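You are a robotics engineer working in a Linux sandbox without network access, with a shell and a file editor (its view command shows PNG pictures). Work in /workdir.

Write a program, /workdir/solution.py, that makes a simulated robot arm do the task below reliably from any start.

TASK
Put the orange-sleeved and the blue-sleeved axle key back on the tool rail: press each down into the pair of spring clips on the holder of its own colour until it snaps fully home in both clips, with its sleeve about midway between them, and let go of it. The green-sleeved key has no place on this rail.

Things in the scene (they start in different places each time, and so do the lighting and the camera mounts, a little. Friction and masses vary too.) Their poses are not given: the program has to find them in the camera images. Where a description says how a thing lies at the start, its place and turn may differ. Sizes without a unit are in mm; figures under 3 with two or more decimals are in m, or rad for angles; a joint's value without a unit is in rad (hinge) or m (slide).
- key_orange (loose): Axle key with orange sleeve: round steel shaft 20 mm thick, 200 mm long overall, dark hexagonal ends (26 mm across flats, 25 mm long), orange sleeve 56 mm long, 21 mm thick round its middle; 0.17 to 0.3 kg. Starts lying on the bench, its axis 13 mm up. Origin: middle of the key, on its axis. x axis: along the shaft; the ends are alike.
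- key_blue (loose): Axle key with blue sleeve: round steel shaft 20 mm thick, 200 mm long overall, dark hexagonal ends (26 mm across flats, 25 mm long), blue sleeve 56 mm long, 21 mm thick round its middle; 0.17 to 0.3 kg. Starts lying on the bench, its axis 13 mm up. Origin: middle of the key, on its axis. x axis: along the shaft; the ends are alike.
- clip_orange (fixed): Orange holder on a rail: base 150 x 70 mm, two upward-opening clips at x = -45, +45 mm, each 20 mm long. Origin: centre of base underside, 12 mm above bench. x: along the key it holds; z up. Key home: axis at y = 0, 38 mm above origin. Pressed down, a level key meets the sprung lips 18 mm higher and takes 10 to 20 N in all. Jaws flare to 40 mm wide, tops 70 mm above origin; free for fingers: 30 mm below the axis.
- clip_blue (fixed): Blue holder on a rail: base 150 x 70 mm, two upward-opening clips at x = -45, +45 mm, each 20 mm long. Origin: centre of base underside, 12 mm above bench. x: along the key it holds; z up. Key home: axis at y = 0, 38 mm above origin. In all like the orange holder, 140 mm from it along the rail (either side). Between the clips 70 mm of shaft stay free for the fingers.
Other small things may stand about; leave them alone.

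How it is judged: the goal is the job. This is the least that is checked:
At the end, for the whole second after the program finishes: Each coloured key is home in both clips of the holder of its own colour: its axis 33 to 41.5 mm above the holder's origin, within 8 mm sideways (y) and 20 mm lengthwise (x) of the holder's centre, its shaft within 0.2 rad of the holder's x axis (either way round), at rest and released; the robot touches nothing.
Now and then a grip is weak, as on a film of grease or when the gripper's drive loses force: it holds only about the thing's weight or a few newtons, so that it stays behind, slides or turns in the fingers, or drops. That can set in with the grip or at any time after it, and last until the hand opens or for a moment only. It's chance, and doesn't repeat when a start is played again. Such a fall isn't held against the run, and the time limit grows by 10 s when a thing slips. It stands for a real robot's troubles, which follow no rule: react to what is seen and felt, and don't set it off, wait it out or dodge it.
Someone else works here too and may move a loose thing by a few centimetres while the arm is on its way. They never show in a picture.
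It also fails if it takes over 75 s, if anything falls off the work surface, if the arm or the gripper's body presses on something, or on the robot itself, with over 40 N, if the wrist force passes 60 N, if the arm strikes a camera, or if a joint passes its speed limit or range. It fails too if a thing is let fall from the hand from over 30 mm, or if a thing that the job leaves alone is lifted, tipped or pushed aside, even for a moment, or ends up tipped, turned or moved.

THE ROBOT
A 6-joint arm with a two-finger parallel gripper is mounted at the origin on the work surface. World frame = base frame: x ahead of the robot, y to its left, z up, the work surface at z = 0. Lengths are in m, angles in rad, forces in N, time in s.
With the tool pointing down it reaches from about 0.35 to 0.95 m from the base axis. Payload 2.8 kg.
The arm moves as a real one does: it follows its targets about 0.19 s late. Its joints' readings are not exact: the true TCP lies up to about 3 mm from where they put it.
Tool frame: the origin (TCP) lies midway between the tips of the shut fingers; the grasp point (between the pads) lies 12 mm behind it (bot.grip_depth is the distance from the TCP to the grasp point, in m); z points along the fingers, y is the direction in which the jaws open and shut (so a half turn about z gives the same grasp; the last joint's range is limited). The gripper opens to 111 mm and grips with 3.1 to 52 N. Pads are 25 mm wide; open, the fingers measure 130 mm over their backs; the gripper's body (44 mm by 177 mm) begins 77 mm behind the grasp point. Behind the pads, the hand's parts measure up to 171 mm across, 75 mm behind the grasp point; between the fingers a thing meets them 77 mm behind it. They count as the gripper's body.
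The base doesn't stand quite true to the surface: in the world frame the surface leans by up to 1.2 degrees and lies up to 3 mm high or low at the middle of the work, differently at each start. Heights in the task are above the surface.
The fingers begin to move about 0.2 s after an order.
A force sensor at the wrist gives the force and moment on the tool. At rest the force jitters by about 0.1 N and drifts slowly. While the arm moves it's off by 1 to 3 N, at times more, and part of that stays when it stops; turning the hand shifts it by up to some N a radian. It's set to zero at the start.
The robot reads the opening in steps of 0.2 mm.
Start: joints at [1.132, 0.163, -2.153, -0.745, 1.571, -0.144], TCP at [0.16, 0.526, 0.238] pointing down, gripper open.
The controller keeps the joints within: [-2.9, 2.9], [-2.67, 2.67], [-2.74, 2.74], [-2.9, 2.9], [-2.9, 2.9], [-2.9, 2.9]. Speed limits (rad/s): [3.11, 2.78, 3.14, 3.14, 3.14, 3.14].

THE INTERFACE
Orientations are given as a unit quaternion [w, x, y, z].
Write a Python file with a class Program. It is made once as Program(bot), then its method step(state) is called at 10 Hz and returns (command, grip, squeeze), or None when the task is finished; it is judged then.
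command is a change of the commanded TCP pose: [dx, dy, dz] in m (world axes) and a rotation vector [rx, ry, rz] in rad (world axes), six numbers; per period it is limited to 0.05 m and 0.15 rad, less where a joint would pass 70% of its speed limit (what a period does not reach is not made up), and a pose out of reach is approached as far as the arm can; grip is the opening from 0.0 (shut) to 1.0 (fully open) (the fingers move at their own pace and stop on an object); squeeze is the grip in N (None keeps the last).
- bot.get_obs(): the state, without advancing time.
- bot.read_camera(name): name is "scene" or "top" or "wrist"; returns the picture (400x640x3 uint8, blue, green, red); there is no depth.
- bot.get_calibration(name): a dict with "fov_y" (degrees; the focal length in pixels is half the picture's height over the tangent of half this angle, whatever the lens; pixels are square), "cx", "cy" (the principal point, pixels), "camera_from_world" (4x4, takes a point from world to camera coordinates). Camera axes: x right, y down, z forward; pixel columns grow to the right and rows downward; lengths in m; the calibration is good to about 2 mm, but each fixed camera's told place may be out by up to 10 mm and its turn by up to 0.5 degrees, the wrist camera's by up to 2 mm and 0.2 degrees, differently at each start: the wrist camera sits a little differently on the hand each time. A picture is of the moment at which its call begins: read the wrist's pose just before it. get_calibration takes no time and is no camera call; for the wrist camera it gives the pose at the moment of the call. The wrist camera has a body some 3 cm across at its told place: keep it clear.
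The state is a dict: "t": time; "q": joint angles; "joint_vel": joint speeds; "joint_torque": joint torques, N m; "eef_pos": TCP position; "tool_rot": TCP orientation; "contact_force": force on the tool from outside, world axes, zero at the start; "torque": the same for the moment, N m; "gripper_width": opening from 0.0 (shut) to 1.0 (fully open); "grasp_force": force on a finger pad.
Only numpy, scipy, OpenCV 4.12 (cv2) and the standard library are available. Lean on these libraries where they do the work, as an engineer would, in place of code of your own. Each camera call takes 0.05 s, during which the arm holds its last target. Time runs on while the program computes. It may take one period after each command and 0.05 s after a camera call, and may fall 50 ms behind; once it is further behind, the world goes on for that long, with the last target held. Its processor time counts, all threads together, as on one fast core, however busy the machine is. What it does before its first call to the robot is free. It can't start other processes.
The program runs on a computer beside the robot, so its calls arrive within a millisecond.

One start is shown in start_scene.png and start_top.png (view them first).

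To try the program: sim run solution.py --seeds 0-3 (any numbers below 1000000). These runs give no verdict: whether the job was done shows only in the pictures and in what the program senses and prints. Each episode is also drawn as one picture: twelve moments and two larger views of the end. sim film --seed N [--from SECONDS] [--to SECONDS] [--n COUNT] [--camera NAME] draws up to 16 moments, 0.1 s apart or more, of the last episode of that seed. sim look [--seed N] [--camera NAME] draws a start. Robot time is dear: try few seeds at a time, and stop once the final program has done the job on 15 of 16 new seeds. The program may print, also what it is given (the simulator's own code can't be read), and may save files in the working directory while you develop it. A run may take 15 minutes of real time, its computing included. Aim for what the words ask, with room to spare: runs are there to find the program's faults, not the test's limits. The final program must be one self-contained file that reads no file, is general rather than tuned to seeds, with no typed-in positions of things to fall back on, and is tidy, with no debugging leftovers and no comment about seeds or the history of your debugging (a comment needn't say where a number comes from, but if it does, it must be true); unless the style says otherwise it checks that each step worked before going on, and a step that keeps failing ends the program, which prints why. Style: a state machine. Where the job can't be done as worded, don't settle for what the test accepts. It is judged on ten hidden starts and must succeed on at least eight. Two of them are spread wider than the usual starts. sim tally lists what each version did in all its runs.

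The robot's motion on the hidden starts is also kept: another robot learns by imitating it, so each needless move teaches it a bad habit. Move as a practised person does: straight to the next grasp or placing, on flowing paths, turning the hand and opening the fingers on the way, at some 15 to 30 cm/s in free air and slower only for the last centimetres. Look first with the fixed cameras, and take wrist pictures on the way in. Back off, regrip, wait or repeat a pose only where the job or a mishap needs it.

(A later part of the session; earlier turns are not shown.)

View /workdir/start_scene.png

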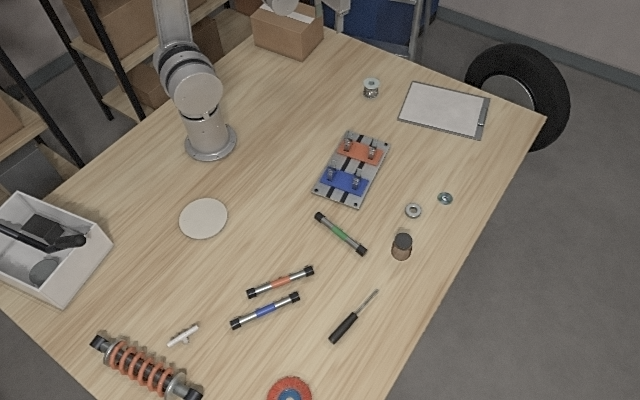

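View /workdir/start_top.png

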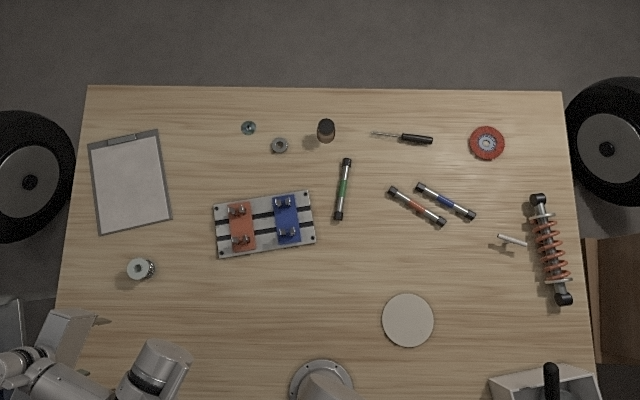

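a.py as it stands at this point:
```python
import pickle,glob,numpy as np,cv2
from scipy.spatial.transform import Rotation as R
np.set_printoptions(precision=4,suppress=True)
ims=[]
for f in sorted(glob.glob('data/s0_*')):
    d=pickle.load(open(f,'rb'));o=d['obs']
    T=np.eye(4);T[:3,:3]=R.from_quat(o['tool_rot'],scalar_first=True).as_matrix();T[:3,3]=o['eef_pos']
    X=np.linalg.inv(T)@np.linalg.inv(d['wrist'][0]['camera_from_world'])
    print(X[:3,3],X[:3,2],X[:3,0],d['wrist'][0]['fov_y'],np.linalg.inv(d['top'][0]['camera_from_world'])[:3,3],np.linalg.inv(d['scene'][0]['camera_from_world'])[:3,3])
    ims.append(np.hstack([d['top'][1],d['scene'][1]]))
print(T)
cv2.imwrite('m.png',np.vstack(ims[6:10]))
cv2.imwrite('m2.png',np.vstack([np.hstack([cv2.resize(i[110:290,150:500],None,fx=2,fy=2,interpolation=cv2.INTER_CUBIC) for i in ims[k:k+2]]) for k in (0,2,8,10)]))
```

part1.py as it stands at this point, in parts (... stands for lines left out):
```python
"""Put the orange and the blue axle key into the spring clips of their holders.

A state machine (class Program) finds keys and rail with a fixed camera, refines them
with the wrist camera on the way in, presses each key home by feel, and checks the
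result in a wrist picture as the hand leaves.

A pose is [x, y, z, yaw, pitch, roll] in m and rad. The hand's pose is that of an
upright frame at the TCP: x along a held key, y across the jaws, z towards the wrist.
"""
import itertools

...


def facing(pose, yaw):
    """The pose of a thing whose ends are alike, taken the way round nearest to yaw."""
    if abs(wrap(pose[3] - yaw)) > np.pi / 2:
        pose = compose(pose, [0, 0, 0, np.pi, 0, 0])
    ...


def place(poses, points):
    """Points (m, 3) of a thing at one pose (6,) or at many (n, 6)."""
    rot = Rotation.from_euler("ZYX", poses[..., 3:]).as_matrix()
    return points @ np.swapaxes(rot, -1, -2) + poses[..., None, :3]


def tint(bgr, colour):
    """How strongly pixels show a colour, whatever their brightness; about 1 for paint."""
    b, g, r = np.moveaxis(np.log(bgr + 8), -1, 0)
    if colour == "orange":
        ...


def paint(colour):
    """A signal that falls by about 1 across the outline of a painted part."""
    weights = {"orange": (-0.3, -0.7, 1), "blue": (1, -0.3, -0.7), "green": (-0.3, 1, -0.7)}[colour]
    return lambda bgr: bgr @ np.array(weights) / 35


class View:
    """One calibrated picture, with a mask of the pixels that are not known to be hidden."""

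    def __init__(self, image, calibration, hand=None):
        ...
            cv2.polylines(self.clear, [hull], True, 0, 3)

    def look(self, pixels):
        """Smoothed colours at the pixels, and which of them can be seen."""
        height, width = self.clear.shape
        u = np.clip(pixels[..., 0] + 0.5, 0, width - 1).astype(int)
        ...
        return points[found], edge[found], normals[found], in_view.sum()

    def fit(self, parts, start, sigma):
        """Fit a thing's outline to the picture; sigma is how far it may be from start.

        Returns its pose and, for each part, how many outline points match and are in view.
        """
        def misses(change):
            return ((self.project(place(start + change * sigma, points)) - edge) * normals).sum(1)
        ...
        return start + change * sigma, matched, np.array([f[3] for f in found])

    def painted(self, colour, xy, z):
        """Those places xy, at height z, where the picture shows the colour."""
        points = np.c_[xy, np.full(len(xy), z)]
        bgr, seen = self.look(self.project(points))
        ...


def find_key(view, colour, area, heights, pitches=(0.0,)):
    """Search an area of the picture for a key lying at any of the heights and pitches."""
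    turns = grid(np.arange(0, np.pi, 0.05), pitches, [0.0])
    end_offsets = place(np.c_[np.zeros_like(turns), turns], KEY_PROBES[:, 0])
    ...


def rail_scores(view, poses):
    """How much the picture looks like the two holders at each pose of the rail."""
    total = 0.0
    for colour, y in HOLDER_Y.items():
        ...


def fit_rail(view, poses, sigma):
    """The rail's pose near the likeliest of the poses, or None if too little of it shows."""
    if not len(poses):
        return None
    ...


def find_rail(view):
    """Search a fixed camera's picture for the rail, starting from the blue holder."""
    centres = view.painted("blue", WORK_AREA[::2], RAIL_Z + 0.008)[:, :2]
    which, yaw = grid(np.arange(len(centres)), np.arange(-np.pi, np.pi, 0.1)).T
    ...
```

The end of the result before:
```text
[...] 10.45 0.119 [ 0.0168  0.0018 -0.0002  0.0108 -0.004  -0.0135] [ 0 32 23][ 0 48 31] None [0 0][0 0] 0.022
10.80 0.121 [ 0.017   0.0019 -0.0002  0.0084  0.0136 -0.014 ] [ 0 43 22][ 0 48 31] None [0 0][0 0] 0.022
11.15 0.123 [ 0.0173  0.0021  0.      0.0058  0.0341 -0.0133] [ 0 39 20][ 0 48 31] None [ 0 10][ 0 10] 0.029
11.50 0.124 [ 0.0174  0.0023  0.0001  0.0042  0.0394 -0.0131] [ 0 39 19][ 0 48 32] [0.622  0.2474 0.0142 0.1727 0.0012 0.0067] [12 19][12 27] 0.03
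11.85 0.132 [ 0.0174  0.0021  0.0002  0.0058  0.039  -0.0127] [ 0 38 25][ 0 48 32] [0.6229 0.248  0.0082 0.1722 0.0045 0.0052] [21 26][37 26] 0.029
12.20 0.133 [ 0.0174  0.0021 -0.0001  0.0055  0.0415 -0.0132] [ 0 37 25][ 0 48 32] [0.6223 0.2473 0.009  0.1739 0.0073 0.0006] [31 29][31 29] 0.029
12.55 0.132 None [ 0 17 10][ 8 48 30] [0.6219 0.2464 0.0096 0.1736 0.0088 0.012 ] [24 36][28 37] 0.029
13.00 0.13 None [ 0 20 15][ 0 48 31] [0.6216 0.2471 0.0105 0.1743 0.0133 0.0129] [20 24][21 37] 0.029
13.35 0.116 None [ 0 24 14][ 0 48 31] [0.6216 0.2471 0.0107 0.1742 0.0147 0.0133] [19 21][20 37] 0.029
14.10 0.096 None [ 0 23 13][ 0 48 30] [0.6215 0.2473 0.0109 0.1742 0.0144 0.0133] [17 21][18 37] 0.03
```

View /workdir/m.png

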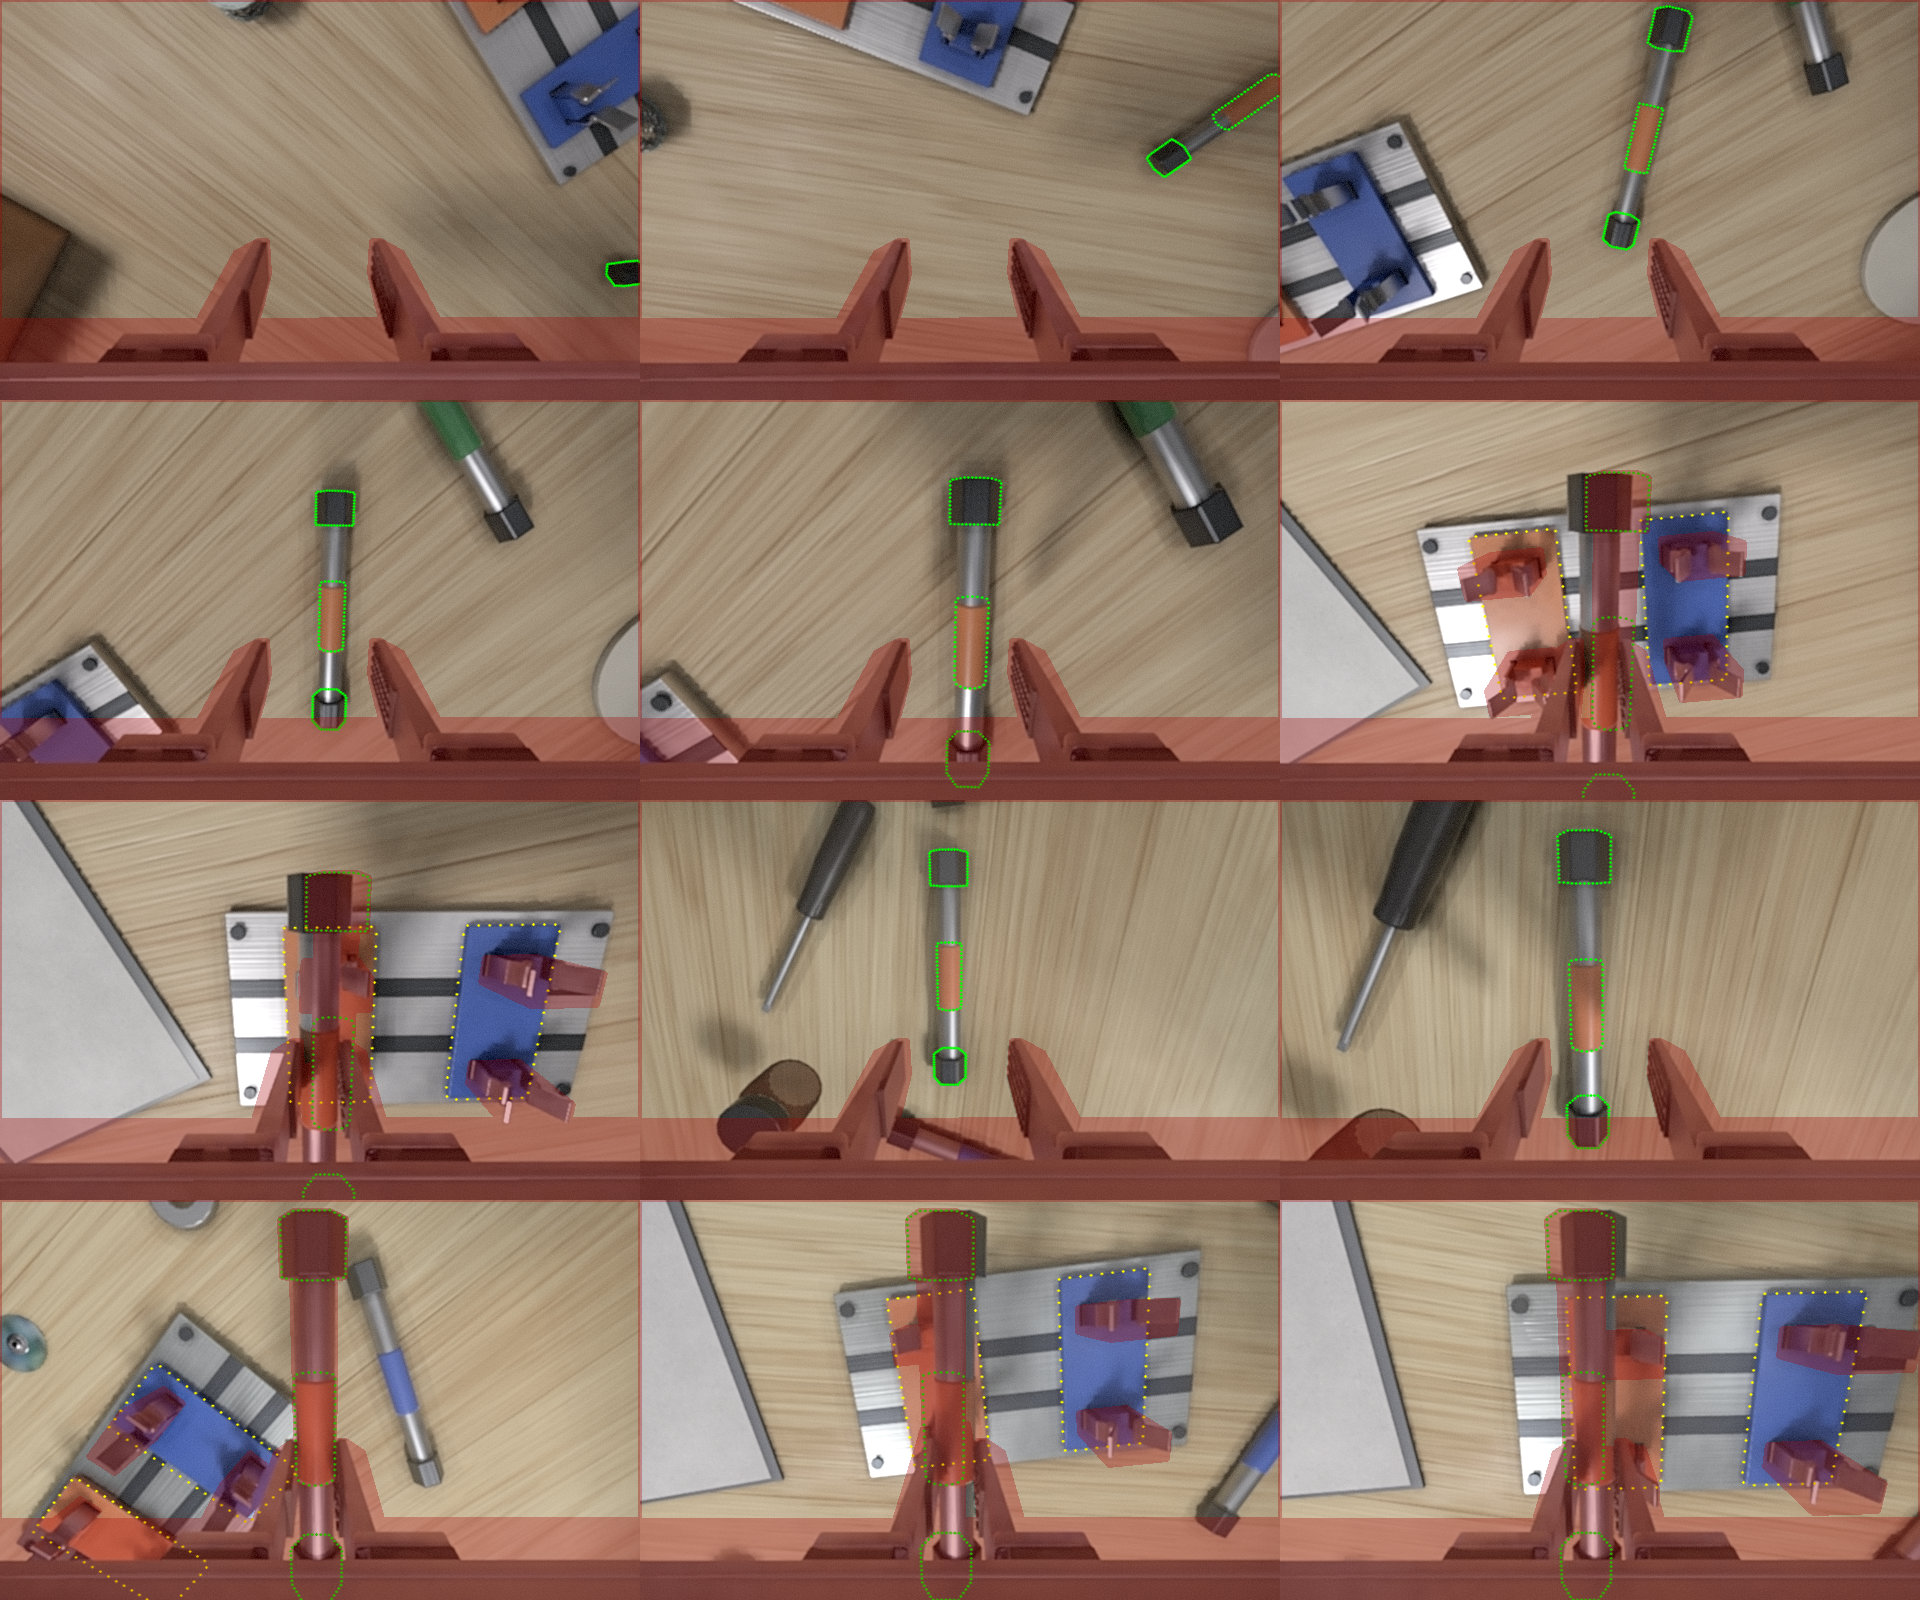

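```bash
cd /workdir; cat > solution.py <<'E'
"""Put the orange and the blue axle key into the spring clips of their holders.

A state machine (class Program) finds keys and rail with a fixed camera, refines them
with the wrist camera on the way in, presses each key home by feel, and checks the
result in a wrist picture as the hand leaves.

A pose is [x, y, z, yaw, pitch, roll] in m and rad. The hand's pose is that of an
upright frame at the TCP: x along a held key, y across the jaws, z towards the wrist.
"""
from collections import Counter, deque, namedtuple

import cv2
import numpy as np
from scipy.ndimage import gaussian_filter1d
from scipy.optimize import least_squares
from scipy.spatial.transform import Rotation

cv2.setNumThreads(1)

# Keys, rail and hand.
KEY_REST_Z = 0.013          # axis of a key lying on the bench
SLEEVE_RADIUS = 0.0105
RAIL_Z = 0.012              # holder origin above the bench
HOME_Z = 0.038              # axis of a seated key above the holder origin
LIPS = 0.018                # a key meets the lips this far above home
CLIP_TOP = 0.070            # above the holder origin
HOLDER_Y = {"orange": 0.070, "blue": -0.070}    # in the rail's frame
KEY_COLOURS = ("orange", "blue", "green")
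MAX_OPENING = 0.111
FINGER_THICKNESS = 0.010
PAD_WIDTH = 0.025
REACH = (0.33, 0.95)
WRIST_RANGE = 2.6           # usable turn of the last joint, either way

# Motion.
PERIOD = 0.1
SPEED = 0.29
ACCELERATION = 0.9
BRAKING = 0.55
TURN_ARM = 0.22             # a turn of 1 rad counts as a move of this length
CRUISE_Z = 0.135            # TCP height at which a held key clears rail and bystanders
LOOK_Z = 0.19               # TCP height for seeking a lost key
ALIGNED = 0.005             # off by less than this, the hand may sink between things

# Gripping and pressing.
GRIP_DEPTH = 0.008          # key axis above the fingertips, which keeps them off the bench
OPENING = 0.048
SQUEEZE = 40.0
MAX_HOLD_OFFSET = 0.016     # further from the key's middle, the fingers would near a clip
MAX_HOLD_PITCH = 0.35
BUMP_FORCE = 12.0
SEAT_FORCE = 26.0           # more than the lips can resist with
MAX_SETBACKS = 5            # per key


# ---------------------------------------------------------------- geometry

def wrap(angle):
    return (angle + np.pi) % (2 * np.pi) - np.pi


def rotation(pose):
    return Rotation.from_euler("ZYX", np.asarray(pose)[..., 3:])


def compose(a, b):
    """Pose b, given in the frame of pose a, in the frame that a is given in."""
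    return np.r_[a[:3] + rotation(a).apply(b[:3]), (rotation(a) * rotation(b)).as_euler("ZYX")]


def inverse(pose):
    back = rotation(pose).inv()
    return np.r_[-back.apply(pose[:3]), back.as_euler("ZYX")]


def shift(x=0.0, y=0.0, z=0.0):
    return np.array([x, y, z, 0.0, 0.0, 0.0])


def facing(pose, yaw):
    """The pose of a thing whose ends are alike, taken the way round nearest to yaw."""
    if abs(wrap(pose[3] - yaw)) > np.pi / 2:
        pose = compose(pose, [0, 0, 0, np.pi, 0, 0])
    return np.r_[pose[:3], yaw + wrap(pose[3] - yaw), pose[4:]]


def levelled(pose):
    """The pose without roll, and without pitch unless that is more than measuring noise."""
    return np.r_[pose[:4], pose[4] if abs(pose[4]) > 0.08 else 0.0, 0.0]


def place(poses, points):
    """Points (m, 3) of a thing at one pose (6,) or at many (n, 6)."""
    return points @ np.swapaxes(rotation(poses).as_matrix(), -1, -2) + poses[..., None, :3]


def grid(*axes):
    return np.stack(np.meshgrid(*axes, indexing="ij"), -1).reshape(-1, len(axes))


def around(pose, radius, step=0.004):
    offsets = np.arange(-radius, radius + 1e-6, step)
    return grid(offsets, offsets) + pose[:2]


def prism(x0, x1, radius, sides):
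    turn = np.arange(sides) * 2 * np.pi / sides
    return np.array([[x, radius * np.cos(a), radius * np.sin(a)] for x in (x0, x1) for a in turn])


def hand_pose(state):
    rot = Rotation.from_quat(np.roll(state["tool_rot"], -1)) * Rotation.from_euler("x", np.pi)
    return np.r_[state["eef_pos"], rot.as_euler("ZYX")]


# ---------------------------------------------------------------- what things look like

def darkness(bgr):
    return -np.log(bgr.mean(-1) + 8)


def tint(bgr, colour):
    """How strongly pixels show a colour, whatever their brightness; about 1 for paint."""
    b, g, r = np.moveaxis(np.log(bgr + 8), -1, 0)
    if colour == "orange":
        return (r - 1.5 * g + 0.5 * b) / 0.3
    if colour == "blue":
        return (b - np.maximum(g, r)) / 0.4
    return (g - np.maximum(b, r)) / 0.25


def paint(colour):
    """A signal that falls by about 1 across the outline of a painted part."""
    weights = {"orange": (-0.3, -0.7, 1), "blue": (1, -0.3, -0.7), "green": (-0.3, 1, -0.7)}[colour]
    return lambda bgr: bgr @ np.array(weights) / 35


# A convex part: its corners, the signal that falls across its outline, and whether the shaft runs into it.
Part = namedtuple("Part", "corners signal on_shaft")
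OUTLINE_POINTS = 48

HEX_ENDS = [prism(-0.100, -0.075, 0.015, 6), prism(0.075, 0.100, 0.015, 6)]
SLEEVE = prism(-0.028, 0.028, SLEEVE_RADIUS, 16)
SHAFT = prism(-0.075, 0.075, SLEEVE_RADIUS, 8)
KEY_PARTS = {colour: [Part(end, darkness, True) for end in HEX_ENDS] + [Part(SLEEVE, paint(colour), True)]
             for colour in KEY_COLOURS}
KEY_PROBES = np.array([[[side * x, y, 0.005] for x, y in (
    (0.088, 0), (0.082, 0.006), (0.082, -0.006), (0.094, 0.006), (0.094, -0.006),   # dark end
    (0.064, 0), (0.114, 0), (0.088, 0.026), (0.088, -0.026),                        # all round it
    (0.006, 0), (0.019, 0),                                                         # sleeve
    (0.040, 0),                                                                     # bare shaft
    (0.012, 0.022), (0.012, -0.022))] for side in (-1, 1)])                         # by the sleeve

HOLDER_BASE = grid([-0.075, 0.075], [-0.035, 0.035], [0.0, 0.008])
CLIPS = [grid([x - 0.010, x + 0.010], [y - 0.021, y + 0.021], [0.008, CLIP_TOP])
         for x in (-0.045, 0.045) for y in HOLDER_Y.values()]
RAIL_PARTS = [Part(HOLDER_BASE + [0, y, 0], paint(colour), False) for colour, y in HOLDER_Y.items()]
HOLDER_INSIDE = grid([-0.069, -0.02, 0.0, 0.02, 0.069], [-0.029, 0.029], [0.008])
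HOLDER_OUTSIDE = np.vstack([grid([-0.069, -0.02, 0.02, 0.069], [-0.043, 0.043], [0.004]),
                            grid([-0.083, 0.083], [-0.029, 0.029], [0.004])])

WORK_AREA = grid(np.arange(0.15, REACH[1], 0.005), np.arange(-0.8, 0.8, 0.005))
WORK_AREA = WORK_AREA[(np.hypot(*WORK_AREA.T) > REACH[0]) & (np.hypot(*WORK_AREA.T) < REACH[1])]
# How a fallen key may lie: on the bench, the rail, another key or the clips.
FALLEN_HEIGHTS = KEY_REST_Z + np.arange(6) * 0.015
FALLEN_PITCHES = (-0.44, -0.22, 0.0, 0.22, 0.44)


def top_face(x0, x1, y0, y1, z):
    """Points at most 1 cm apart on a level rectangle."""
    return grid(*(np.linspace(a, b, int((b - a) / 0.01) + 2) for a, b in ((x0, x1), (y0, y1))), [z])


# Upper surfaces that a finger must not come down on.
KEY_TOP = np.vstack([top_face(-0.075, 0.075, -0.010, 0.010, 0.010),
                     top_face(-0.100, -0.075, -0.015, 0.015, 0.013),
                     top_face(0.075, 0.100, -0.015, 0.015, 0.013)])
RAIL_TOP = np.vstack([top_face(-0.085, 0.085, -0.150, 0.150, 0.0)] + [
    top_face(box[0, 0], box[-1, 0], box[0, 1], box[-1, 1], box[-1, 2])
    for box in CLIPS + [part.corners for part in RAIL_PARTS]])


def hand_shapes(opening):
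    """Convex pieces of the hand that stand in the wrist camera's view."""
    shapes = [grid([-0.022, 0.022], [-0.09, 0.09], [0.101, 0.12])]
    for side in (-1, 1):
        def across(thickness):
            return side * (opening / 2 + np.array([0, thickness]))
        shapes.append(np.vstack([grid([-0.010, 0.010], across(0.005), [0.0]),
                                 grid([-0.013, 0.013], across(0.012), [0.02, 0.08])]))
        shapes.append(grid([-0.015, 0.015], across(0.042), [0.075, 0.10]))
    return shapes


# ---------------------------------------------------------------- vision

class View:
    """One calibrated picture, with a mask of the pixels that are not known to be hidden."""

    def __init__(self, image, calibration, hand=None):
        self.hand = hand    # None for a fixed camera
        self.image = image.astype(np.float32)
        self.smooth = cv2.GaussianBlur(self.image, (0, 0), 0.7 if hand is None else 1.5)
        self.focal = image.shape[0] / 2 / np.tan(np.radians(calibration["fov_y"]) / 2)
        self.centre = np.array([calibration["cx"], calibration["cy"]])
        extrinsic = np.array(calibration["camera_from_world"])
        self.turn, self.offset = extrinsic[:3, :3], extrinsic[:3, 3]
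        self.eye = -self.offset @ self.turn
        self.clear = np.zeros(image.shape[:2], np.uint8)
        self.clear[2:-2, 2:-2] = 1

    def project(self, points):
        cam = points @ self.turn.T + self.offset
        return cam[..., :2] / np.maximum(cam[..., 2:], 0.01) * self.focal + self.centre

    def hide(self, pose, shapes):
        for shape in shapes:
            hull = cv2.convexHull(self.project(place(pose, shape)).round().astype(np.int32))
            cv2.fillConvexPoly(self.clear, hull, 0)
            cv2.polylines(self.clear, [hull], True, 0, 3)

    def look(self, pixels):
        """Smoothed colours at the pixels, and which of them can be seen."""
        height, width = self.clear.shape
        u = np.clip(pixels[..., 0] + 0.5, 0, width - 1).astype(int)
        v = np.clip(pixels[..., 1] + 0.5, 0, height - 1).astype(int)
        return self.smooth[v, u], self.clear[v, u] > 0

    def painted(self, colour, xy, z):
        """Those places xy, at height z, where the picture shows the colour."""
        points = np.c_[xy, np.full(len(xy), z)]
        bgr, seen = self.look(self.project(points))
        background = np.clip(np.median(tint(self.smooth[::16, ::16], colour)), -0.1, 0.3)
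        return points[seen & (tint(bgr, colour) > background + 0.35)]

    def outline(self, pose, part):
        """Model points along a part's outline, their pixels and outward normals."""
        pixels = self.project(place(pose, part.corners))
        hull = cv2.convexHull(pixels.astype(np.float32), returnPoints=False).ravel()
        hull = np.r_[hull, hull[0]]
        sides = np.diff(pixels[hull], axis=0)
        lengths = np.linalg.norm(sides, axis=1) + 1e-9
        ends = np.r_[0, np.cumsum(lengths)]
        along = (np.arange(OUTLINE_POINTS) + 0.5) / OUTLINE_POINTS * ends[-1]
        points = np.column_stack([np.interp(along, ends, c) for c in part.corners[hull].T])
        side = np.searchsorted(ends, along) - 1
        normals = sides[side, ::-1] * [1, -1] / lengths[side, None]
        if part.on_shaft:
            # Where the shaft hides a rim, the edge that shows lies on the shaft's near side.
            near = rotation(pose).inv().apply(self.eye - pose[:3])[1:]
            near /= np.linalg.norm(near)
            depth, aside = points[:, 1:] @ near, points[:, 1:] @ [-near[1], near[0]]
            hidden = (np.abs(points[:, 0]) < 0.0751) & (depth < -0.003) & (np.abs(aside) < 0.010)
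            points[hidden, 1:] += np.outer(np.sqrt(0.010 ** 2 - aside[hidden] ** 2) - depth[hidden], near)
        return points, self.project(place(pose, points)), normals

    def edges(self, pose, part, span):
        """Search up to span pixels across a part's outline for its edge in the picture.

        Returns model points, edge pixels, normals, and how many points were in view.
        """
        points, pixels, normals = self.outline(pose, part)
        steps = np.arange(-span - 1, span + 1.01, 0.5)
        lines = pixels[:, None] + steps[:, None] * normals[:, None]
        seen = self.look(lines)[1]
        profile = part.signal(cv2.remap(self.image, lines.astype(np.float32), None, cv2.INTER_LINEAR))
        fall = -gaussian_filter1d(profile, 2.0, axis=1, order=1, mode="nearest") * seen
        best = np.argmax((fall * (1 - 0.4 * (steps / steps[-1]) ** 2))[:, 1:-1], axis=1) + 1
        before, peak, after = (fall[np.arange(len(best)), best + k] for k in (-1, 0, 1))
        fraction = np.clip(0.5 * (before - after) / np.minimum(before - 2 * peak + after, -1e-6), -1, 1)
        edge = pixels + (steps[best] + 0.5 * fraction)[:, None] * normals
        in_view = seen[:, np.abs(steps) <= 2].all(1)
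        found = in_view & (peak > 0.035)
        return points[found], edge[found], normals[found], in_view.sum()

    def fit(self, parts, start, sigma):
        """Fit a thing's outline to the picture; sigma is how far it may be from start.

        Returns its pose and, for each part, how many outline points match and are in view.
        """
        def misses(change):
            return ((self.project(place(start + change * sigma, points)) - edge) * normals).sum(1)

        def residuals(change):
            miss = misses(change) / soft
            return np.r_[np.sign(miss) * np.sqrt(np.log1p(miss ** 2)) * soft, change]

        change = np.zeros(6)
        for span in (4, 3, 2) if self.hand is None else (10, 5, 3):
            soft = span / 3
            found = [self.edges(start + change * sigma, part, span) for part in parts]
            points, edge, normals = (np.vstack([f[k] for f in found]) for k in range(3))
            change = least_squares(residuals, change, max_nfev=6).x
        owner = np.repeat(np.arange(len(parts)), [len(f[0]) for f in found])
        matched = np.bincount(owner[np.abs(misses(change)) < 1.5], minlength=len(parts))
        return start + change * sigma, matched, np.array([f[3] for f in found])


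def key_scores(view, colour, poses):
    """How much the picture looks like a key at each pose: dark ends and a short sleeve."""
    bgr, seen = view.look(view.project(place(poses, KEY_PROBES.reshape(-1, 3))))
    shape = (len(poses), *KEY_PROBES.shape[:2])
    dark, tinted, seen = darkness(bgr).reshape(shape), tint(bgr, colour).reshape(shape), seen.reshape(shape)
    end = (dark[..., :5].mean(-1) + dark[..., :5].min(-1)) / 2
    contrast = np.sort(np.where(seen[..., 5:9], end[..., None] - dark[..., 5:9], 0.5), axis=-1)
    sleeve = tinted[..., 9:11].mean(-1)
    short = sleeve - np.maximum(tinted[..., [5, 11]].mean(-1), 0)
    halves = np.clip(np.tanh(contrast[..., :2] @ [0.3, 0.7] / 0.6), 0, 1) * np.clip(np.tanh(short / 0.6), 0, 1)
    end_seen = seen[..., :5].all(-1)
    narrow = np.clip(sleeve - tinted[..., 12:].mean(-1), 0, 0.6).mean(1)
    return np.sqrt(np.where(end_seen, halves, 0.25).prod(1)) * (0.7 + narrow / 2) * end_seen.any(1)


def fit_key(view, colour, poses, sigma):
    """The key's pose near the likeliest of the poses, or None if its outline isn't there."""
    if not len(poses):
        return None
    scores = key_scores(view, colour, poses)
    for _ in range(3):
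        if scores.max() < 0.12:
            break
        start = poses[scores.argmax()]
        pose, matched, in_view = view.fit(KEY_PARTS[colour], start, np.array(sigma))
        if (matched[:2].max() >= 0.5 * OUTLINE_POINTS and matched.sum() >= 0.6 * in_view.sum()
                and (matched >= 0.3 * in_view - 3).all()):
            return pose
        scores[np.linalg.norm(poses[:, :3] - start[:3], axis=1) < 0.012] = 0
    return None


def find_key(view, colour, area, heights, pitches=(0.0,)):
    """Search an area of the picture for a key lying at any of the heights and pitches."""
    turns = grid(np.arange(0, np.pi, 0.05), pitches, [0.0])
    end_offsets = place(np.c_[np.zeros_like(turns), turns], KEY_PROBES[:, 0])
    poses = []
    for z in heights:
        centres = view.painted(colour, area, z + 0.005) - [0, 0, 0.005]
        bgr, seen = view.look(view.project(centres[:, None, None] + end_offsets))
        brightness = np.where(seen, bgr @ np.ones(3, np.float32), 300).sum(-1) + 1000 * ~seen.any(-1)
        darkest = np.argpartition(brightness, 6, axis=1)[:, :6]
        poses.append(np.c_[np.repeat(centres, 6, axis=0), turns[darkest.ravel()]])
    if view.hand is None:   # too far off to tell height and pitch from the outline
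        height, pitch = 0.0005, 0.002
    else:
        height, pitch = 0.01, 0.1 if len(pitches) > 1 else 0.015
    return fit_key(view, colour, np.vstack(poses), [0.01, 0.01, height, 0.1, pitch, 0.01])


def find_held_key(view, colour, held):
    """The key's pose in the hand, where it may have slid or turned since it was at held."""
    pose = fit_key(view, colour, compose(view.hand, held)[None], [0.005, 0.003, 0.001, 0.005, 0.05, 0.005])
    if pose is None:
        slips = grid(np.arange(-0.05, 0.03, 0.004), [0.0], [0.0], [0.0], np.arange(-0.8, 0.81, 0.1), [0.0])
        poses = np.array([compose(view.hand, slip + shift(0, *held[1:3])) for slip in slips])
        pose = fit_key(view, colour, poses, [0.005, 0.005, 0.003, 0.005, 0.1, 0.005])
    return None if pose is None else compose(inverse(view.hand), pose)


def rail_scores(view, poses):
    """How much the picture looks like the two holders at each pose of the rail."""
    total = 0.0
    for colour, y in HOLDER_Y.items():
        for probes, sign in ((HOLDER_INSIDE, 1), (HOLDER_OUTSIDE, -1)):
            bgr, seen = view.look(view.project(place(poses, probes + [0, y, 0])))
            total += sign * (np.clip(2 * tint(bgr, colour), 0, 1) * seen).sum(1) / (seen.sum(1) + 1)
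    return total


def fit_rail(view, poses, sigma):
    """The rail's pose near the likeliest of the poses, or None if too little of it shows."""
    if not len(poses):
        return None
    start = poses[rail_scores(view, poses).argmax()]
    view.hide(start, CLIPS)
    pose, matched, in_view = view.fit(RAIL_PARTS, start, np.array(sigma))
    good = matched.min() >= 8 and matched.sum() >= max(0.6 * OUTLINE_POINTS, 0.65 * in_view.sum())
    return pose if good else None


def find_rail(view):
    """Search a fixed camera's picture for the rail, starting from the blue holder."""
    centres = view.painted("blue", WORK_AREA[::2], RAIL_Z + 0.008)[:, :2]
    if not len(centres):
        return None
    which, yaw = grid(np.arange(len(centres)), np.arange(-np.pi, np.pi, 0.1)).T
    xy = centres[which.astype(int)] - HOLDER_Y["blue"] * np.c_[-np.sin(yaw), np.cos(yaw)]
    poses = np.c_[xy, np.full(len(xy), RAIL_Z), yaw, np.zeros((len(xy), 2))]
    orange = place(poses, np.array([[0, HOLDER_Y["orange"], 0.008]]))[:, 0]
    poses = poses[tint(view.look(view.project(orange))[0], "orange") > 0.4]
    return fit_rail(view, poses, [0.01, 0.01, 0.0005, 0.1, 0.002, 0.002])


# ---------------------------------------------------------------- planning and motion

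def plan_grip(key, obstacles, blocked):
    """Where along a key to grip it and how wide to open, so that the fingers have room.

    obstacles are points on other things; blocked are offsets at which the fingers met something.
    """
    points = place(inverse(key), obstacles)
    points = points[points[:, 2] > -GRIP_DEPTH - 0.002]
    offset, opening = grid(np.arange(-12, 13) * 0.004, np.arange(0.032, OPENING + 1e-6, 0.004)).T
    room = (opening / 2 - SLEEVE_RADIUS) + 0.002
    if len(points):
        along = np.abs(points[:, 0] - offset[:, None]) - PAD_WIDTH / 2
        across = np.abs(points[:, 1]) - opening[:, None] / 2 - FINGER_THICKNESS
        room = np.minimum(room, np.maximum(along, across).min(1))
    merit = np.minimum(room, 0.006) + 0.1 * room - 0.12 * np.abs(offset)
    for tried in blocked:
        merit -= 0.01 * (np.abs(offset - tried) < 0.010)
    return offset[merit.argmax()], opening[merit.argmax()]


def braking_speed(distance, braking, end_speed=0.0):
    """The speed for the next period from which to slow to end_speed within the distance."""
    half = braking * PERIOD / 2
    speed = np.sqrt((half + end_speed) ** 2 + 2 * braking * distance) - half
    return min(speed, max(distance / PERIOD, end_speed))


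class Arm:
    """The commanded hand pose, steered along smooth arcs to goals that may change on the way."""

    SCALE = np.array([1, 1, 1, TURN_ARM, TURN_ARM, TURN_ARM])

    def __init__(self, pose):
        self.pose = pose.copy()
        self.velocity = np.zeros(6)     # in m/s, with turns scaled by TURN_ARM
        self.idle = 0                   # periods without motion
        self.depart(0.0)

    def depart(self, clear_z):
        """Begin a move that goes straight up to about clear_z before it goes sideways."""
        self.clear_z, self.start_z, self.length = clear_z, self.pose[2], None

    def offset(self, goal):
        """How far the hand, or the end of a key in it, is from being right above the goal."""
        error = goal - self.pose
        return max(np.hypot(*error[:2]), 0.1 * np.linalg.norm(error[3:]))

    def glide(self, goal, clear_z, cruise_z=CRUISE_Z, end_speed=0.0):
        """Steer in an arc that peaks at cruise_z and comes straight down from clear_z."""
        offset = self.offset(goal)
        self.length = self.length or max(offset, 0.1)
        if self.pose[2] >= self.clear_z:
            self.clear_z = 0.0
        if offset < ALIGNED:
            height, free = goal[2], 1.0
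        else:
            cruise_z = max(cruise_z, clear_z)
            height = np.interp(offset, [ALIGNED, 0.025, 0.08, self.length],
                               [clear_z, (clear_z + cruise_z) / 2, cruise_z, max(cruise_z, self.start_z)])
            height = max(height, self.clear_z + 0.01)
            free = np.clip((self.pose[2] - max(self.clear_z, clear_z - 0.01)) / 0.02 + 1, 0, 1)
        wanted = (goal - self.pose) * self.SCALE
        wanted[2] = 0.0
        distance = np.linalg.norm(wanted)
        wanted *= free * min(SPEED, braking_speed(distance, BRAKING)) / max(distance, 1e-9)
        rise = height - self.pose[2]
        if rise > 0:
            wanted[2] = min(0.22, braking_speed(rise, BRAKING))
        else:
            wanted[2] = -min(0.18, braking_speed(-rise, 0.3, end_speed if offset < ALIGNED else 0.0))
        self.steer(wanted * min(1.0, SPEED / max(np.linalg.norm(wanted), 1e-9)))

    def steer(self, wanted):
        change = wanted - self.velocity
        self.velocity += change * min(1.0, ACCELERATION * PERIOD / max(np.linalg.norm(change), 1e-9))

    def halt_at(self, z):
        """Stop at once and take back the part of a descent that the arm hasn't made yet."""
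        self.velocity = shift(z=(z - self.pose[2]) / PERIOD)

    def stop(self):
        self.velocity = np.zeros(6)

    def advance(self, measured):
        """The command for this period."""
        self.idle = self.idle + 1 if np.abs(self.velocity).max() < 1e-3 else 0
        if self.idle == 6 and np.linalg.norm(measured[:3] - self.pose[:3]) > 0.003:
            self.pose[:3] = measured[:3]    # the controller has cut a step short
        last, self.pose = self.pose, self.pose + self.velocity * PERIOD / self.SCALE
        return np.r_[self.pose[:3] - last[:3], (rotation(self.pose) * rotation(last).inv()).as_rotvec()]


# ---------------------------------------------------------------- the state machine

class Program:
    """survey -> approach -> grasp -> carry -> press -> release -> leave, per key, then finish.

    A missed, lost or unseated key leads to search, and a badly held one to set_down, from
    where the key is approached afresh. Each state is a method, run once a period, that steers
    the arm and returns the next state, or None to stay.
    """

    def __init__(self, bot):
        self.bot = bot
        self.now = bot.get_obs()
        self.hand = hand_pose(self.now)
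        self.arm = Arm(self.hand)
        self.yaw_zero = self.hand[3] + self.now["q"][5] - np.arctan2(self.hand[1], self.hand[0])
        self.opening = OPENING
        self.forces = deque(maxlen=5)
        self.picture_time = -np.inf

        self.keys = {}              # colour -> latest known pose
        self.spots = {}             # colour -> where the key lay on the bench
        self.rail = None
        self.rail_seen = False      # by the wrist camera
        self.todo = list(HOLDER_Y)
        self.setbacks = Counter()
        self.begin_key()
        self.enter(self.survey)

    def step(self, state):
        self.now, self.hand = state, hand_pose(state)
        self.forces.append(state["contact_force"])
        following = self.state()
        while following is not None:
            self.enter(following)
            following = self.state()
        if self.state == self.done:
            return None
        return self.arm.advance(self.hand), self.opening / MAX_OPENING, SQUEEZE

    # ---- bookkeeping

    def enter(self, state):
        self.state, self.since, self.misses = state, self.now["t"], 0

    def begin_key(self):
        self.key_seen = False       # by the wrist camera, where it lies now
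        self.fallen = False         # it may lie anywhere, at any height
        self.blocked = []
        self.grip_offset = 0.0

    def setback(self, reason, remedy):
        """Note a step that didn't work, and give the state that deals with it."""
        print(f"{self.now['t']:.1f} s, {self.colour} key: {reason}")
        self.setbacks[self.colour] += 1
        if self.setbacks[self.colour] > MAX_SETBACKS:
            return self.give_up(f"too many setbacks with the {self.colour} key")
        return remedy

    def give_up(self, reason):
        print(f"Giving up: {reason}.")
        return self.done

    @property
    def colour(self):
        return self.todo[0]

    @property
    def elapsed(self):
        return self.now["t"] - self.since

    @property
    def width(self):
        return self.now["gripper_width"] * MAX_OPENING

    @property
    def holding(self):
        return 0.014 < self.width < 0.033

    @property
    def load(self):
        """The force on the hand beyond what it felt when last in free air."""
        return self.now["contact_force"] - self.free_force

    def note_free_force(self):
        self.free_force = np.median(self.forces, axis=0)

    # ---- looking

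    def picture(self, name):
        state = self.bot.get_obs()
        calibration = self.bot.get_calibration(name)
        image = self.bot.read_camera(name)
        if name != "wrist":
            return View(image, calibration)
        self.picture_time = state["t"]
        view = View(image, calibration, hand_pose(state))
        view.hide(view.hand, hand_shapes(state["gripper_width"] * MAX_OPENING))
        return view

    def picture_due(self, interval=0.3):
        return self.now["t"] - self.picture_time > interval

    def track_key(self):
        """Update the key to be gripped, the keys beside it and the grip from a wrist picture."""
        view, old = self.picture("wrist"), facing(self.keys[self.colour], np.pi / 2)
        if self.fallen and not self.key_seen:
            new = find_key(view, self.colour, around(old, 0.08, 0.006), FALLEN_HEIGHTS, FALLEN_PITCHES)
        else:
            new = find_key(view, self.colour, around(old, 0.08), [old[2]], [levelled(old)[4]])
        if new is None:
            self.misses += 1
            self.key_seen = self.key_seen and self.misses < 2
            return
        self.keys[self.colour], self.key_seen, self.misses = new, True, 0
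        if not self.fallen:
            self.spots[self.colour] = new
        obstacles = [place(self.rail, RAIL_TOP)]
        for colour, other in self.keys.items():
            if colour == self.colour:
                continue
            if np.linalg.norm(place(other, KEY_TOP) - new[:3], axis=1).min() < 0.09:
                seen = find_key(view, colour, around(other, 0.05), [other[2]])
                self.keys[colour] = other if seen is None else seen
            obstacles.append(place(self.keys[colour], KEY_TOP))
        self.grip_offset, self.opening = plan_grip(
            levelled(facing(new, self.grip_yaw)), np.vstack(obstacles), self.blocked)

    def track_rail(self, view):
        xy = around(self.rail, 0.004 if self.rail_seen else 0.028)
        poses = np.c_[xy, np.tile(self.rail[2:], (len(xy), 1))]
        rail = fit_rail(view, poses, [0.005, 0.005, 0.002 if self.rail_seen else 0.008, 0.02, 0.006, 0.006])
        if rail is not None:
            self.rail, self.rail_seen = rail, True

    def track_hold(self, near_rail):
        """Update the key's pose in the hand, and the rail's, from a wrist picture."""
        view = self.picture("wrist")
        held = find_held_key(view, self.colour, self.held)
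        self.misses = self.misses + 1 if held is None else 0
        if held is not None:
            self.held = np.r_[held[:3], 0.0, held[4], 0.0]
        if near_rail:
            view.hide(compose(view.hand, self.held), HEX_ENDS + [SHAFT])
            self.track_rail(view)

    def is_home(self, key):
        error = facing(compose(inverse(self.home()), key), 0.0)
        return (np.abs(error[:5]) < [0.014, 0.005, 0.005, 0.08, 0.09]).all()

    # ---- goals

    def home(self, colour=None):
        return compose(self.rail, shift(0, HOLDER_Y[colour or self.colour], HOME_Z))

    def yaws(self, pose):
        """The hand yaws along a thing's axis that the last joint can reach there."""
        middle = np.arctan2(pose[1], pose[0]) + self.yaw_zero
        both = middle + wrap(pose[3] + np.array([0, np.pi]) - middle)
        return both[np.abs(both - middle) < WRIST_RANGE]

    def aim(self, colour):
        """Choose the way round to grip and seat a key that turns the hand least."""
        pairs = grid(self.yaws(self.keys[colour]), self.yaws(self.home(colour)))
        turns = np.abs(pairs[:, 0] - self.arm.pose[3]) + 1.2 * np.abs(pairs[:, 1] - pairs[:, 0])
        self.grip_yaw, self.seat_yaw = pairs[turns.argmin()]

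    def hand_for(self, key, yaw, held):
        """The hand pose that puts a key, lying at held in the hand, at the pose key."""
        return facing(compose(levelled(facing(key, yaw)), inverse(levelled(held))), yaw)

    def head_for_key(self, colour, sink):
        """Steer towards a key: down on to it, or to where the wrist camera sees all of it."""
        key = self.keys[colour]
        goal = self.hand_for(key, self.grip_yaw, shift(-self.grip_offset, 0, GRIP_DEPTH))
        clear_z = key[2] + 0.035
        if np.linalg.norm(key[:2] - self.rail[:2]) < 0.17:
            clear_z = max(clear_z, self.rail[2] + CLIP_TOP + 0.015)
        if not sink:
            goal[2] = clear_z = max(key[2] + 0.08, clear_z)
        self.arm.glide(goal, clear_z)
        return goal

    def rise_to(self, z):
        self.arm.steer(shift(z=min(0.22, braking_speed(max(z - self.arm.pose[2], 0.0), BRAKING))))

    # ---- states

    def survey(self):
        """Find the rail and the keys with the fixed cameras, and take the shorter round."""
        for name in ("top", "scene", "top", "scene"):
            view = self.picture(name)
            for colour in KEY_COLOURS:
                key = None if colour in self.keys else find_key(view, colour, WORK_AREA, [KEY_REST_Z])
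                if key is not None:
                    self.keys[colour] = self.spots[colour] = key
            if self.rail is None:
                self.rail = find_rail(view)
            missing = [f"the {c} key" for c in self.todo if c not in self.keys] + ["the rail"] * (self.rail is None)
            if not missing:
                break
        else:
            return self.give_up(f"the fixed cameras don't show {' or '.join(missing)}")

        def length(order):
            stops = [self.hand] + [pose for c in order for pose in (self.keys[c], self.home(c))]
            return np.linalg.norm(np.diff(np.array(stops)[:, :2], axis=0), axis=1).sum()

        self.todo = min(self.todo, self.todo[::-1], key=length)
        self.aim(self.colour)
        return self.approach

    def approach(self):
        """Glide down on to the key, following it with the wrist camera."""
        key = self.keys[self.colour]
        above = self.hand[2] - key[2]
        if np.linalg.norm(key[:2] - self.hand[:2]) < 0.10 and above > 0.012 and self.picture_due():
            self.track_key()
            if self.key_seen and self.fallen and self.is_home(self.keys[self.colour]):
                return self.next_key()
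        goal = self.head_for_key(self.colour, sink=self.key_seen)
        if above > 0.06 or self.elapsed == 0:
            self.note_free_force()
        if self.load[2] > BUMP_FORCE:
            self.blocked.append(self.grip_offset)
            self.arm.halt_at(self.hand[2] + 0.004)
            return self.setback("the fingers came down on something", self.search)
        if self.misses >= 4 and self.arm.idle:
            return self.setback("not where it was expected", self.search)
        if self.key_seen and self.arm.offset(goal) < 0.001 and np.linalg.norm(goal[:3] - self.hand[:3]) < 0.007:
            return self.grasp
        if self.elapsed > 12:
            return self.setback("out of the arm's reach", self.search)
        return None

    def grasp(self):
        """Close the fingers while the arm settles, and check that the key is between them."""
        self.head_for_key(self.colour, sink=True)
        self.opening = 0.0
        if self.holding and (self.now["grasp_force"] > 0.6 * SQUEEZE or self.elapsed > 0.9):
            key = compose(inverse(self.hand), facing(self.keys[self.colour], self.hand[3]))
            self.held = levelled(np.array([key[0], 0.0, key[2], 0.0, key[4], 0.0]))
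            self.picture_time = self.now["t"] + 0.1
            self.arm.depart(self.hand[2] + 0.065)
            return self.carry
        if self.elapsed > 0.9:
            return self.setback("the fingers closed without it", self.search)
        return None

    def carry(self):
        """Take the key to just above the lips, watching the hold and refining the rail."""
        if not self.holding:
            return self.setback("slipped out of the fingers", self.search)
        home = self.home()
        near_rail = np.linalg.norm(home[:2] - self.hand[:2]) < 0.13
        if self.picture_due(0.3 if near_rail or self.misses else 0.6) and self.hand[2] > 0.03:
            self.track_hold(near_rail)
            home = self.home()
        if self.misses >= 3 or abs(self.held[0]) > MAX_HOLD_OFFSET or abs(self.held[4]) > MAX_HOLD_PITCH:
            self.arm.depart(CRUISE_Z)
            return self.setback("sits badly in the fingers", self.set_down)

        goal = self.hand_for(home + shift(z=LIPS + 0.008), self.seat_yaw, self.held)
        droop = 0.1 * abs(levelled(self.held)[4])
        clear_z = self.rail[2] + CLIP_TOP + 0.018 + droop
        ready = self.rail_seen and not self.misses
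        if not ready:
            goal[2] = min(max(goal[2], self.arm.pose[2]), clear_z + 0.02)
        self.arm.glide(goal, clear_z, CRUISE_Z + droop, end_speed=0.04 if ready else 0.0)
        if ready and self.arm.offset(goal) < 0.002 and self.arm.pose[2] < goal[2] + 0.003:
            self.note_free_force()
            self.seat_z = goal[2] - LIPS - 0.008
            self.peak = 0.0
            return self.press
        if self.elapsed > 9:
            return self.setback("its holder can't be made out or reached", self.set_down)
        return None

    def press(self):
        """Push the key through the lips until the seat stops it, yielding to sideways force."""
        height, force = self.hand[2] - self.seat_z, self.load[2]
        self.peak = max(self.peak, force)
        if force > SEAT_FORCE or height < -0.008 or self.elapsed > 6:
            self.snapped = force > SEAT_FORCE and abs(height) < 0.006
            self.arm.halt_at(self.hand[2])
            return self.release
        self.arm.velocity = shift(z=-0.012)
        return None

    def release(self):
        """Open the fingers with the hand at rest."""
        if self.elapsed > 0:
            self.arm.stop()
        self.opening = OPENING
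        if self.width > 0.030 and self.elapsed > 0.25:
            self.arm.depart(self.rail[2] + CLIP_TOP + 0.03)
            if len(self.todo) > 1:
                self.aim(self.todo[1])
                self.grip_offset = 0.0
            return self.leave
        if self.elapsed > 2:
            return self.give_up("the fingers don't open")
        return None

    def leave(self):
        """Rise, on the way to the next key if this one snapped in, and see that it is home."""
        home = self.home()
        if self.snapped and len(self.todo) > 1 and not self.misses:
            self.head_for_key(self.todo[1], sink=False)
        else:
            self.rise_to(home[2] + 0.085)
        if self.hand[2] < home[2] + 0.05 or not self.picture_due(0.1):
            return None
        view = self.picture("wrist")
        key = find_key(view, self.colour, around(home, 0.024, 0.006),
                       home[2] + np.array([0, 0.5, 1]) * LIPS, (-0.2, 0.0, 0.2))
        if key is None:
            self.misses += 1
            return self.setback("not seen on its holder", self.search) if self.misses >= 3 else None
        self.keys[self.colour] = key
        if self.is_home(key):
            return self.next_key()
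        self.fallen = self.key_seen = True
        self.grip_offset = 0.0
        self.aim(self.colour)
        self.arm.depart(0.0)
        return self.setback("not home in both clips", self.approach)

    def next_key(self):
        print(f"{self.now['t']:.1f} s, {self.colour} key: home")
        self.todo.pop(0)
        if not self.todo:
            return self.finish
        self.begin_key()
        self.aim(self.colour)
        return self.approach

    def set_down(self):
        """Lay a badly held key back where it came from, so as to grip it anew."""
        if not self.holding:
            return self.search
        spot = self.spots[self.colour]
        goal = self.hand_for(spot, self.grip_yaw, shift(self.held[0], 0, GRIP_DEPTH))
        droop = 0.07 if self.misses else 0.1 * abs(np.sin(self.held[4]))
        self.arm.glide(goal, spot[2] + 0.05 + droop, CRUISE_Z + droop)
        self.arm.velocity[2] = max(self.arm.velocity[2], -0.06 if self.hand[2] < 0.07 + droop else -SPEED)
        if self.elapsed == 0:
            self.note_free_force()
        if self.load[2] > 1.5 * BUMP_FORCE:
            self.arm.halt_at(self.hand[2])
            return self.search
        if np.linalg.norm(goal[:3] - self.hand[:3]) < 0.004:
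            return self.search
        return self.give_up("the key can't be laid down") if self.elapsed > 10 else None

    def search(self):
        """Open, rise and look for the key with the wrist camera, then with the fixed ones."""
        self.opening = OPENING
        self.fallen, self.key_seen = True, False
        if self.width < 0.030 and self.hand[2] < CRUISE_Z - 0.02:
            if self.elapsed > 0:
                self.arm.steer(np.zeros(6))
            return self.give_up("the fingers don't open") if self.elapsed > 3 else None
        look_z = LOOK_Z + 0.1 * self.misses if self.misses else CRUISE_Z
        self.rise_to(look_z)
        if self.hand[2] < look_z - 0.02 or self.elapsed < 0.7:
            return None
        for name in ("wrist", "top", "scene"):
            key = find_key(self.picture(name), self.colour, WORK_AREA, FALLEN_HEIGHTS, FALLEN_PITCHES)
            if key is not None:
                self.keys[self.colour], self.grip_offset = key, 0.0
                self.aim(self.colour)
                self.arm.depart(0.0)
                return self.approach
        self.misses += 1
        return self.give_up(f"no camera shows the {self.colour} key") if self.misses > 2 else None

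    def finish(self):
        """Come to rest above the rail."""
        self.rise_to(self.rail[2] + HOME_Z + 0.085)
        return self.done if self.arm.idle >= 2 else None

    def done(self):
        return None
E
cat > devtail.py <<'E'


import pickle as _pk, time as _tm
_Base = Program
class Program(_Base):
    def __init__(s, bot):
        s.log=[]; s.pics=[]; super().__init__(bot)
    def picture(s,name):
        st=s.bot.get_obs(); cal=s.bot.get_calibration(name); v=super().picture(name)
        s.pics.append(dict(n=name,obs=st,cal=cal,img=v.image.astype(np.uint8),state=s.state.__name__,colour=s.todo[0],keys=dict(s.keys),rail=s.rail,held=getattr(s,'held',None)))
        return v
    def enter(s,state):
        super().enter(state); s.trace=getattr(s,'trace',[])+[f"{state.__name__}@{s.now['t']:.1f}"]
    def is_home(s,key):
        print('   home error',(facing(compose(inverse(s.home()), key), 0.0)[:5]*1000).round(1), 'snapped',getattr(s,'snapped',None)); return super().is_home(key)
    def inject(s,r): return r
    def step(s,st):
        t=_tm.process_time()
        try: r=super().step(st)
        except Exception:
            import traceback; traceback.print_exc(); print(traceback.format_exc()); r=None
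        if r is not None: r=s.inject(r)
        s.log.append(dict(st=st,state=s.state.__name__,cmd=s.arm.pose.copy(),cpu=_tm.process_time()-t,seat=getattr(s,'seat_z',0),held=getattr(s,'held',None),rail=s.rail,key=s.keys.get(s.todo[0]) if s.todo else None,op=s.opening,colour=s.todo[0] if s.todo else None))
        if r is None or (st['t']>70 and not hasattr(s,'saved')):
            s.saved=1; fn=f'data/r_{_tm.time_ns()}.pkl'; _pk.dump((s.log,s.pics),open(fn,'wb')); print(fn,' '.join(s.trace))
        return r
E
cat > show.py <<'E'
import pickle,sys,numpy as np
np.set_printoptions(precision=1,suppress=True,linewidth=220,floatmode='fixed')
log,pics=pickle.load(open(sys.argv[1],'rb')); a,b=(map(float,sys.argv[2:4]) if len(sys.argv)>2 else (0,99))
p0=None
for l in log:
    s=l['st']; p=s['eef_pos']; v=0 if p0 is None else np.linalg.norm(p-p0)/(s['t']-t0); p0,t0=p,s['t']
    if a<=s['t']<=b: print(f"{s['t']:5.2f} {l['state'][:6]:6} v{v:.2f}",p*1e3,f"yaw{l['cmd'][3]:.2f}",(l['cmd'][:3]-p)*1e3,f"h{(p[2]-l['seat'])*1e3:5.1f} F",s['contact_force'],f"w{s['gripper_width']*111:.1f} g{s['grasp_force']:.0f} cpu{l['cpu']*1e3:.0f}",l['held'][[0,1,2,4]]*1e3 if l['state'] in('carry','set_down') else l['key'][[0,1,2,4]]*1e3 if l['state']=='approach' else '')
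E
cat solution.py devtail.py > dev.py; sim run dev.py --seeds 0-0; python3 show.py $(ls data/r_* | tail -1)
```

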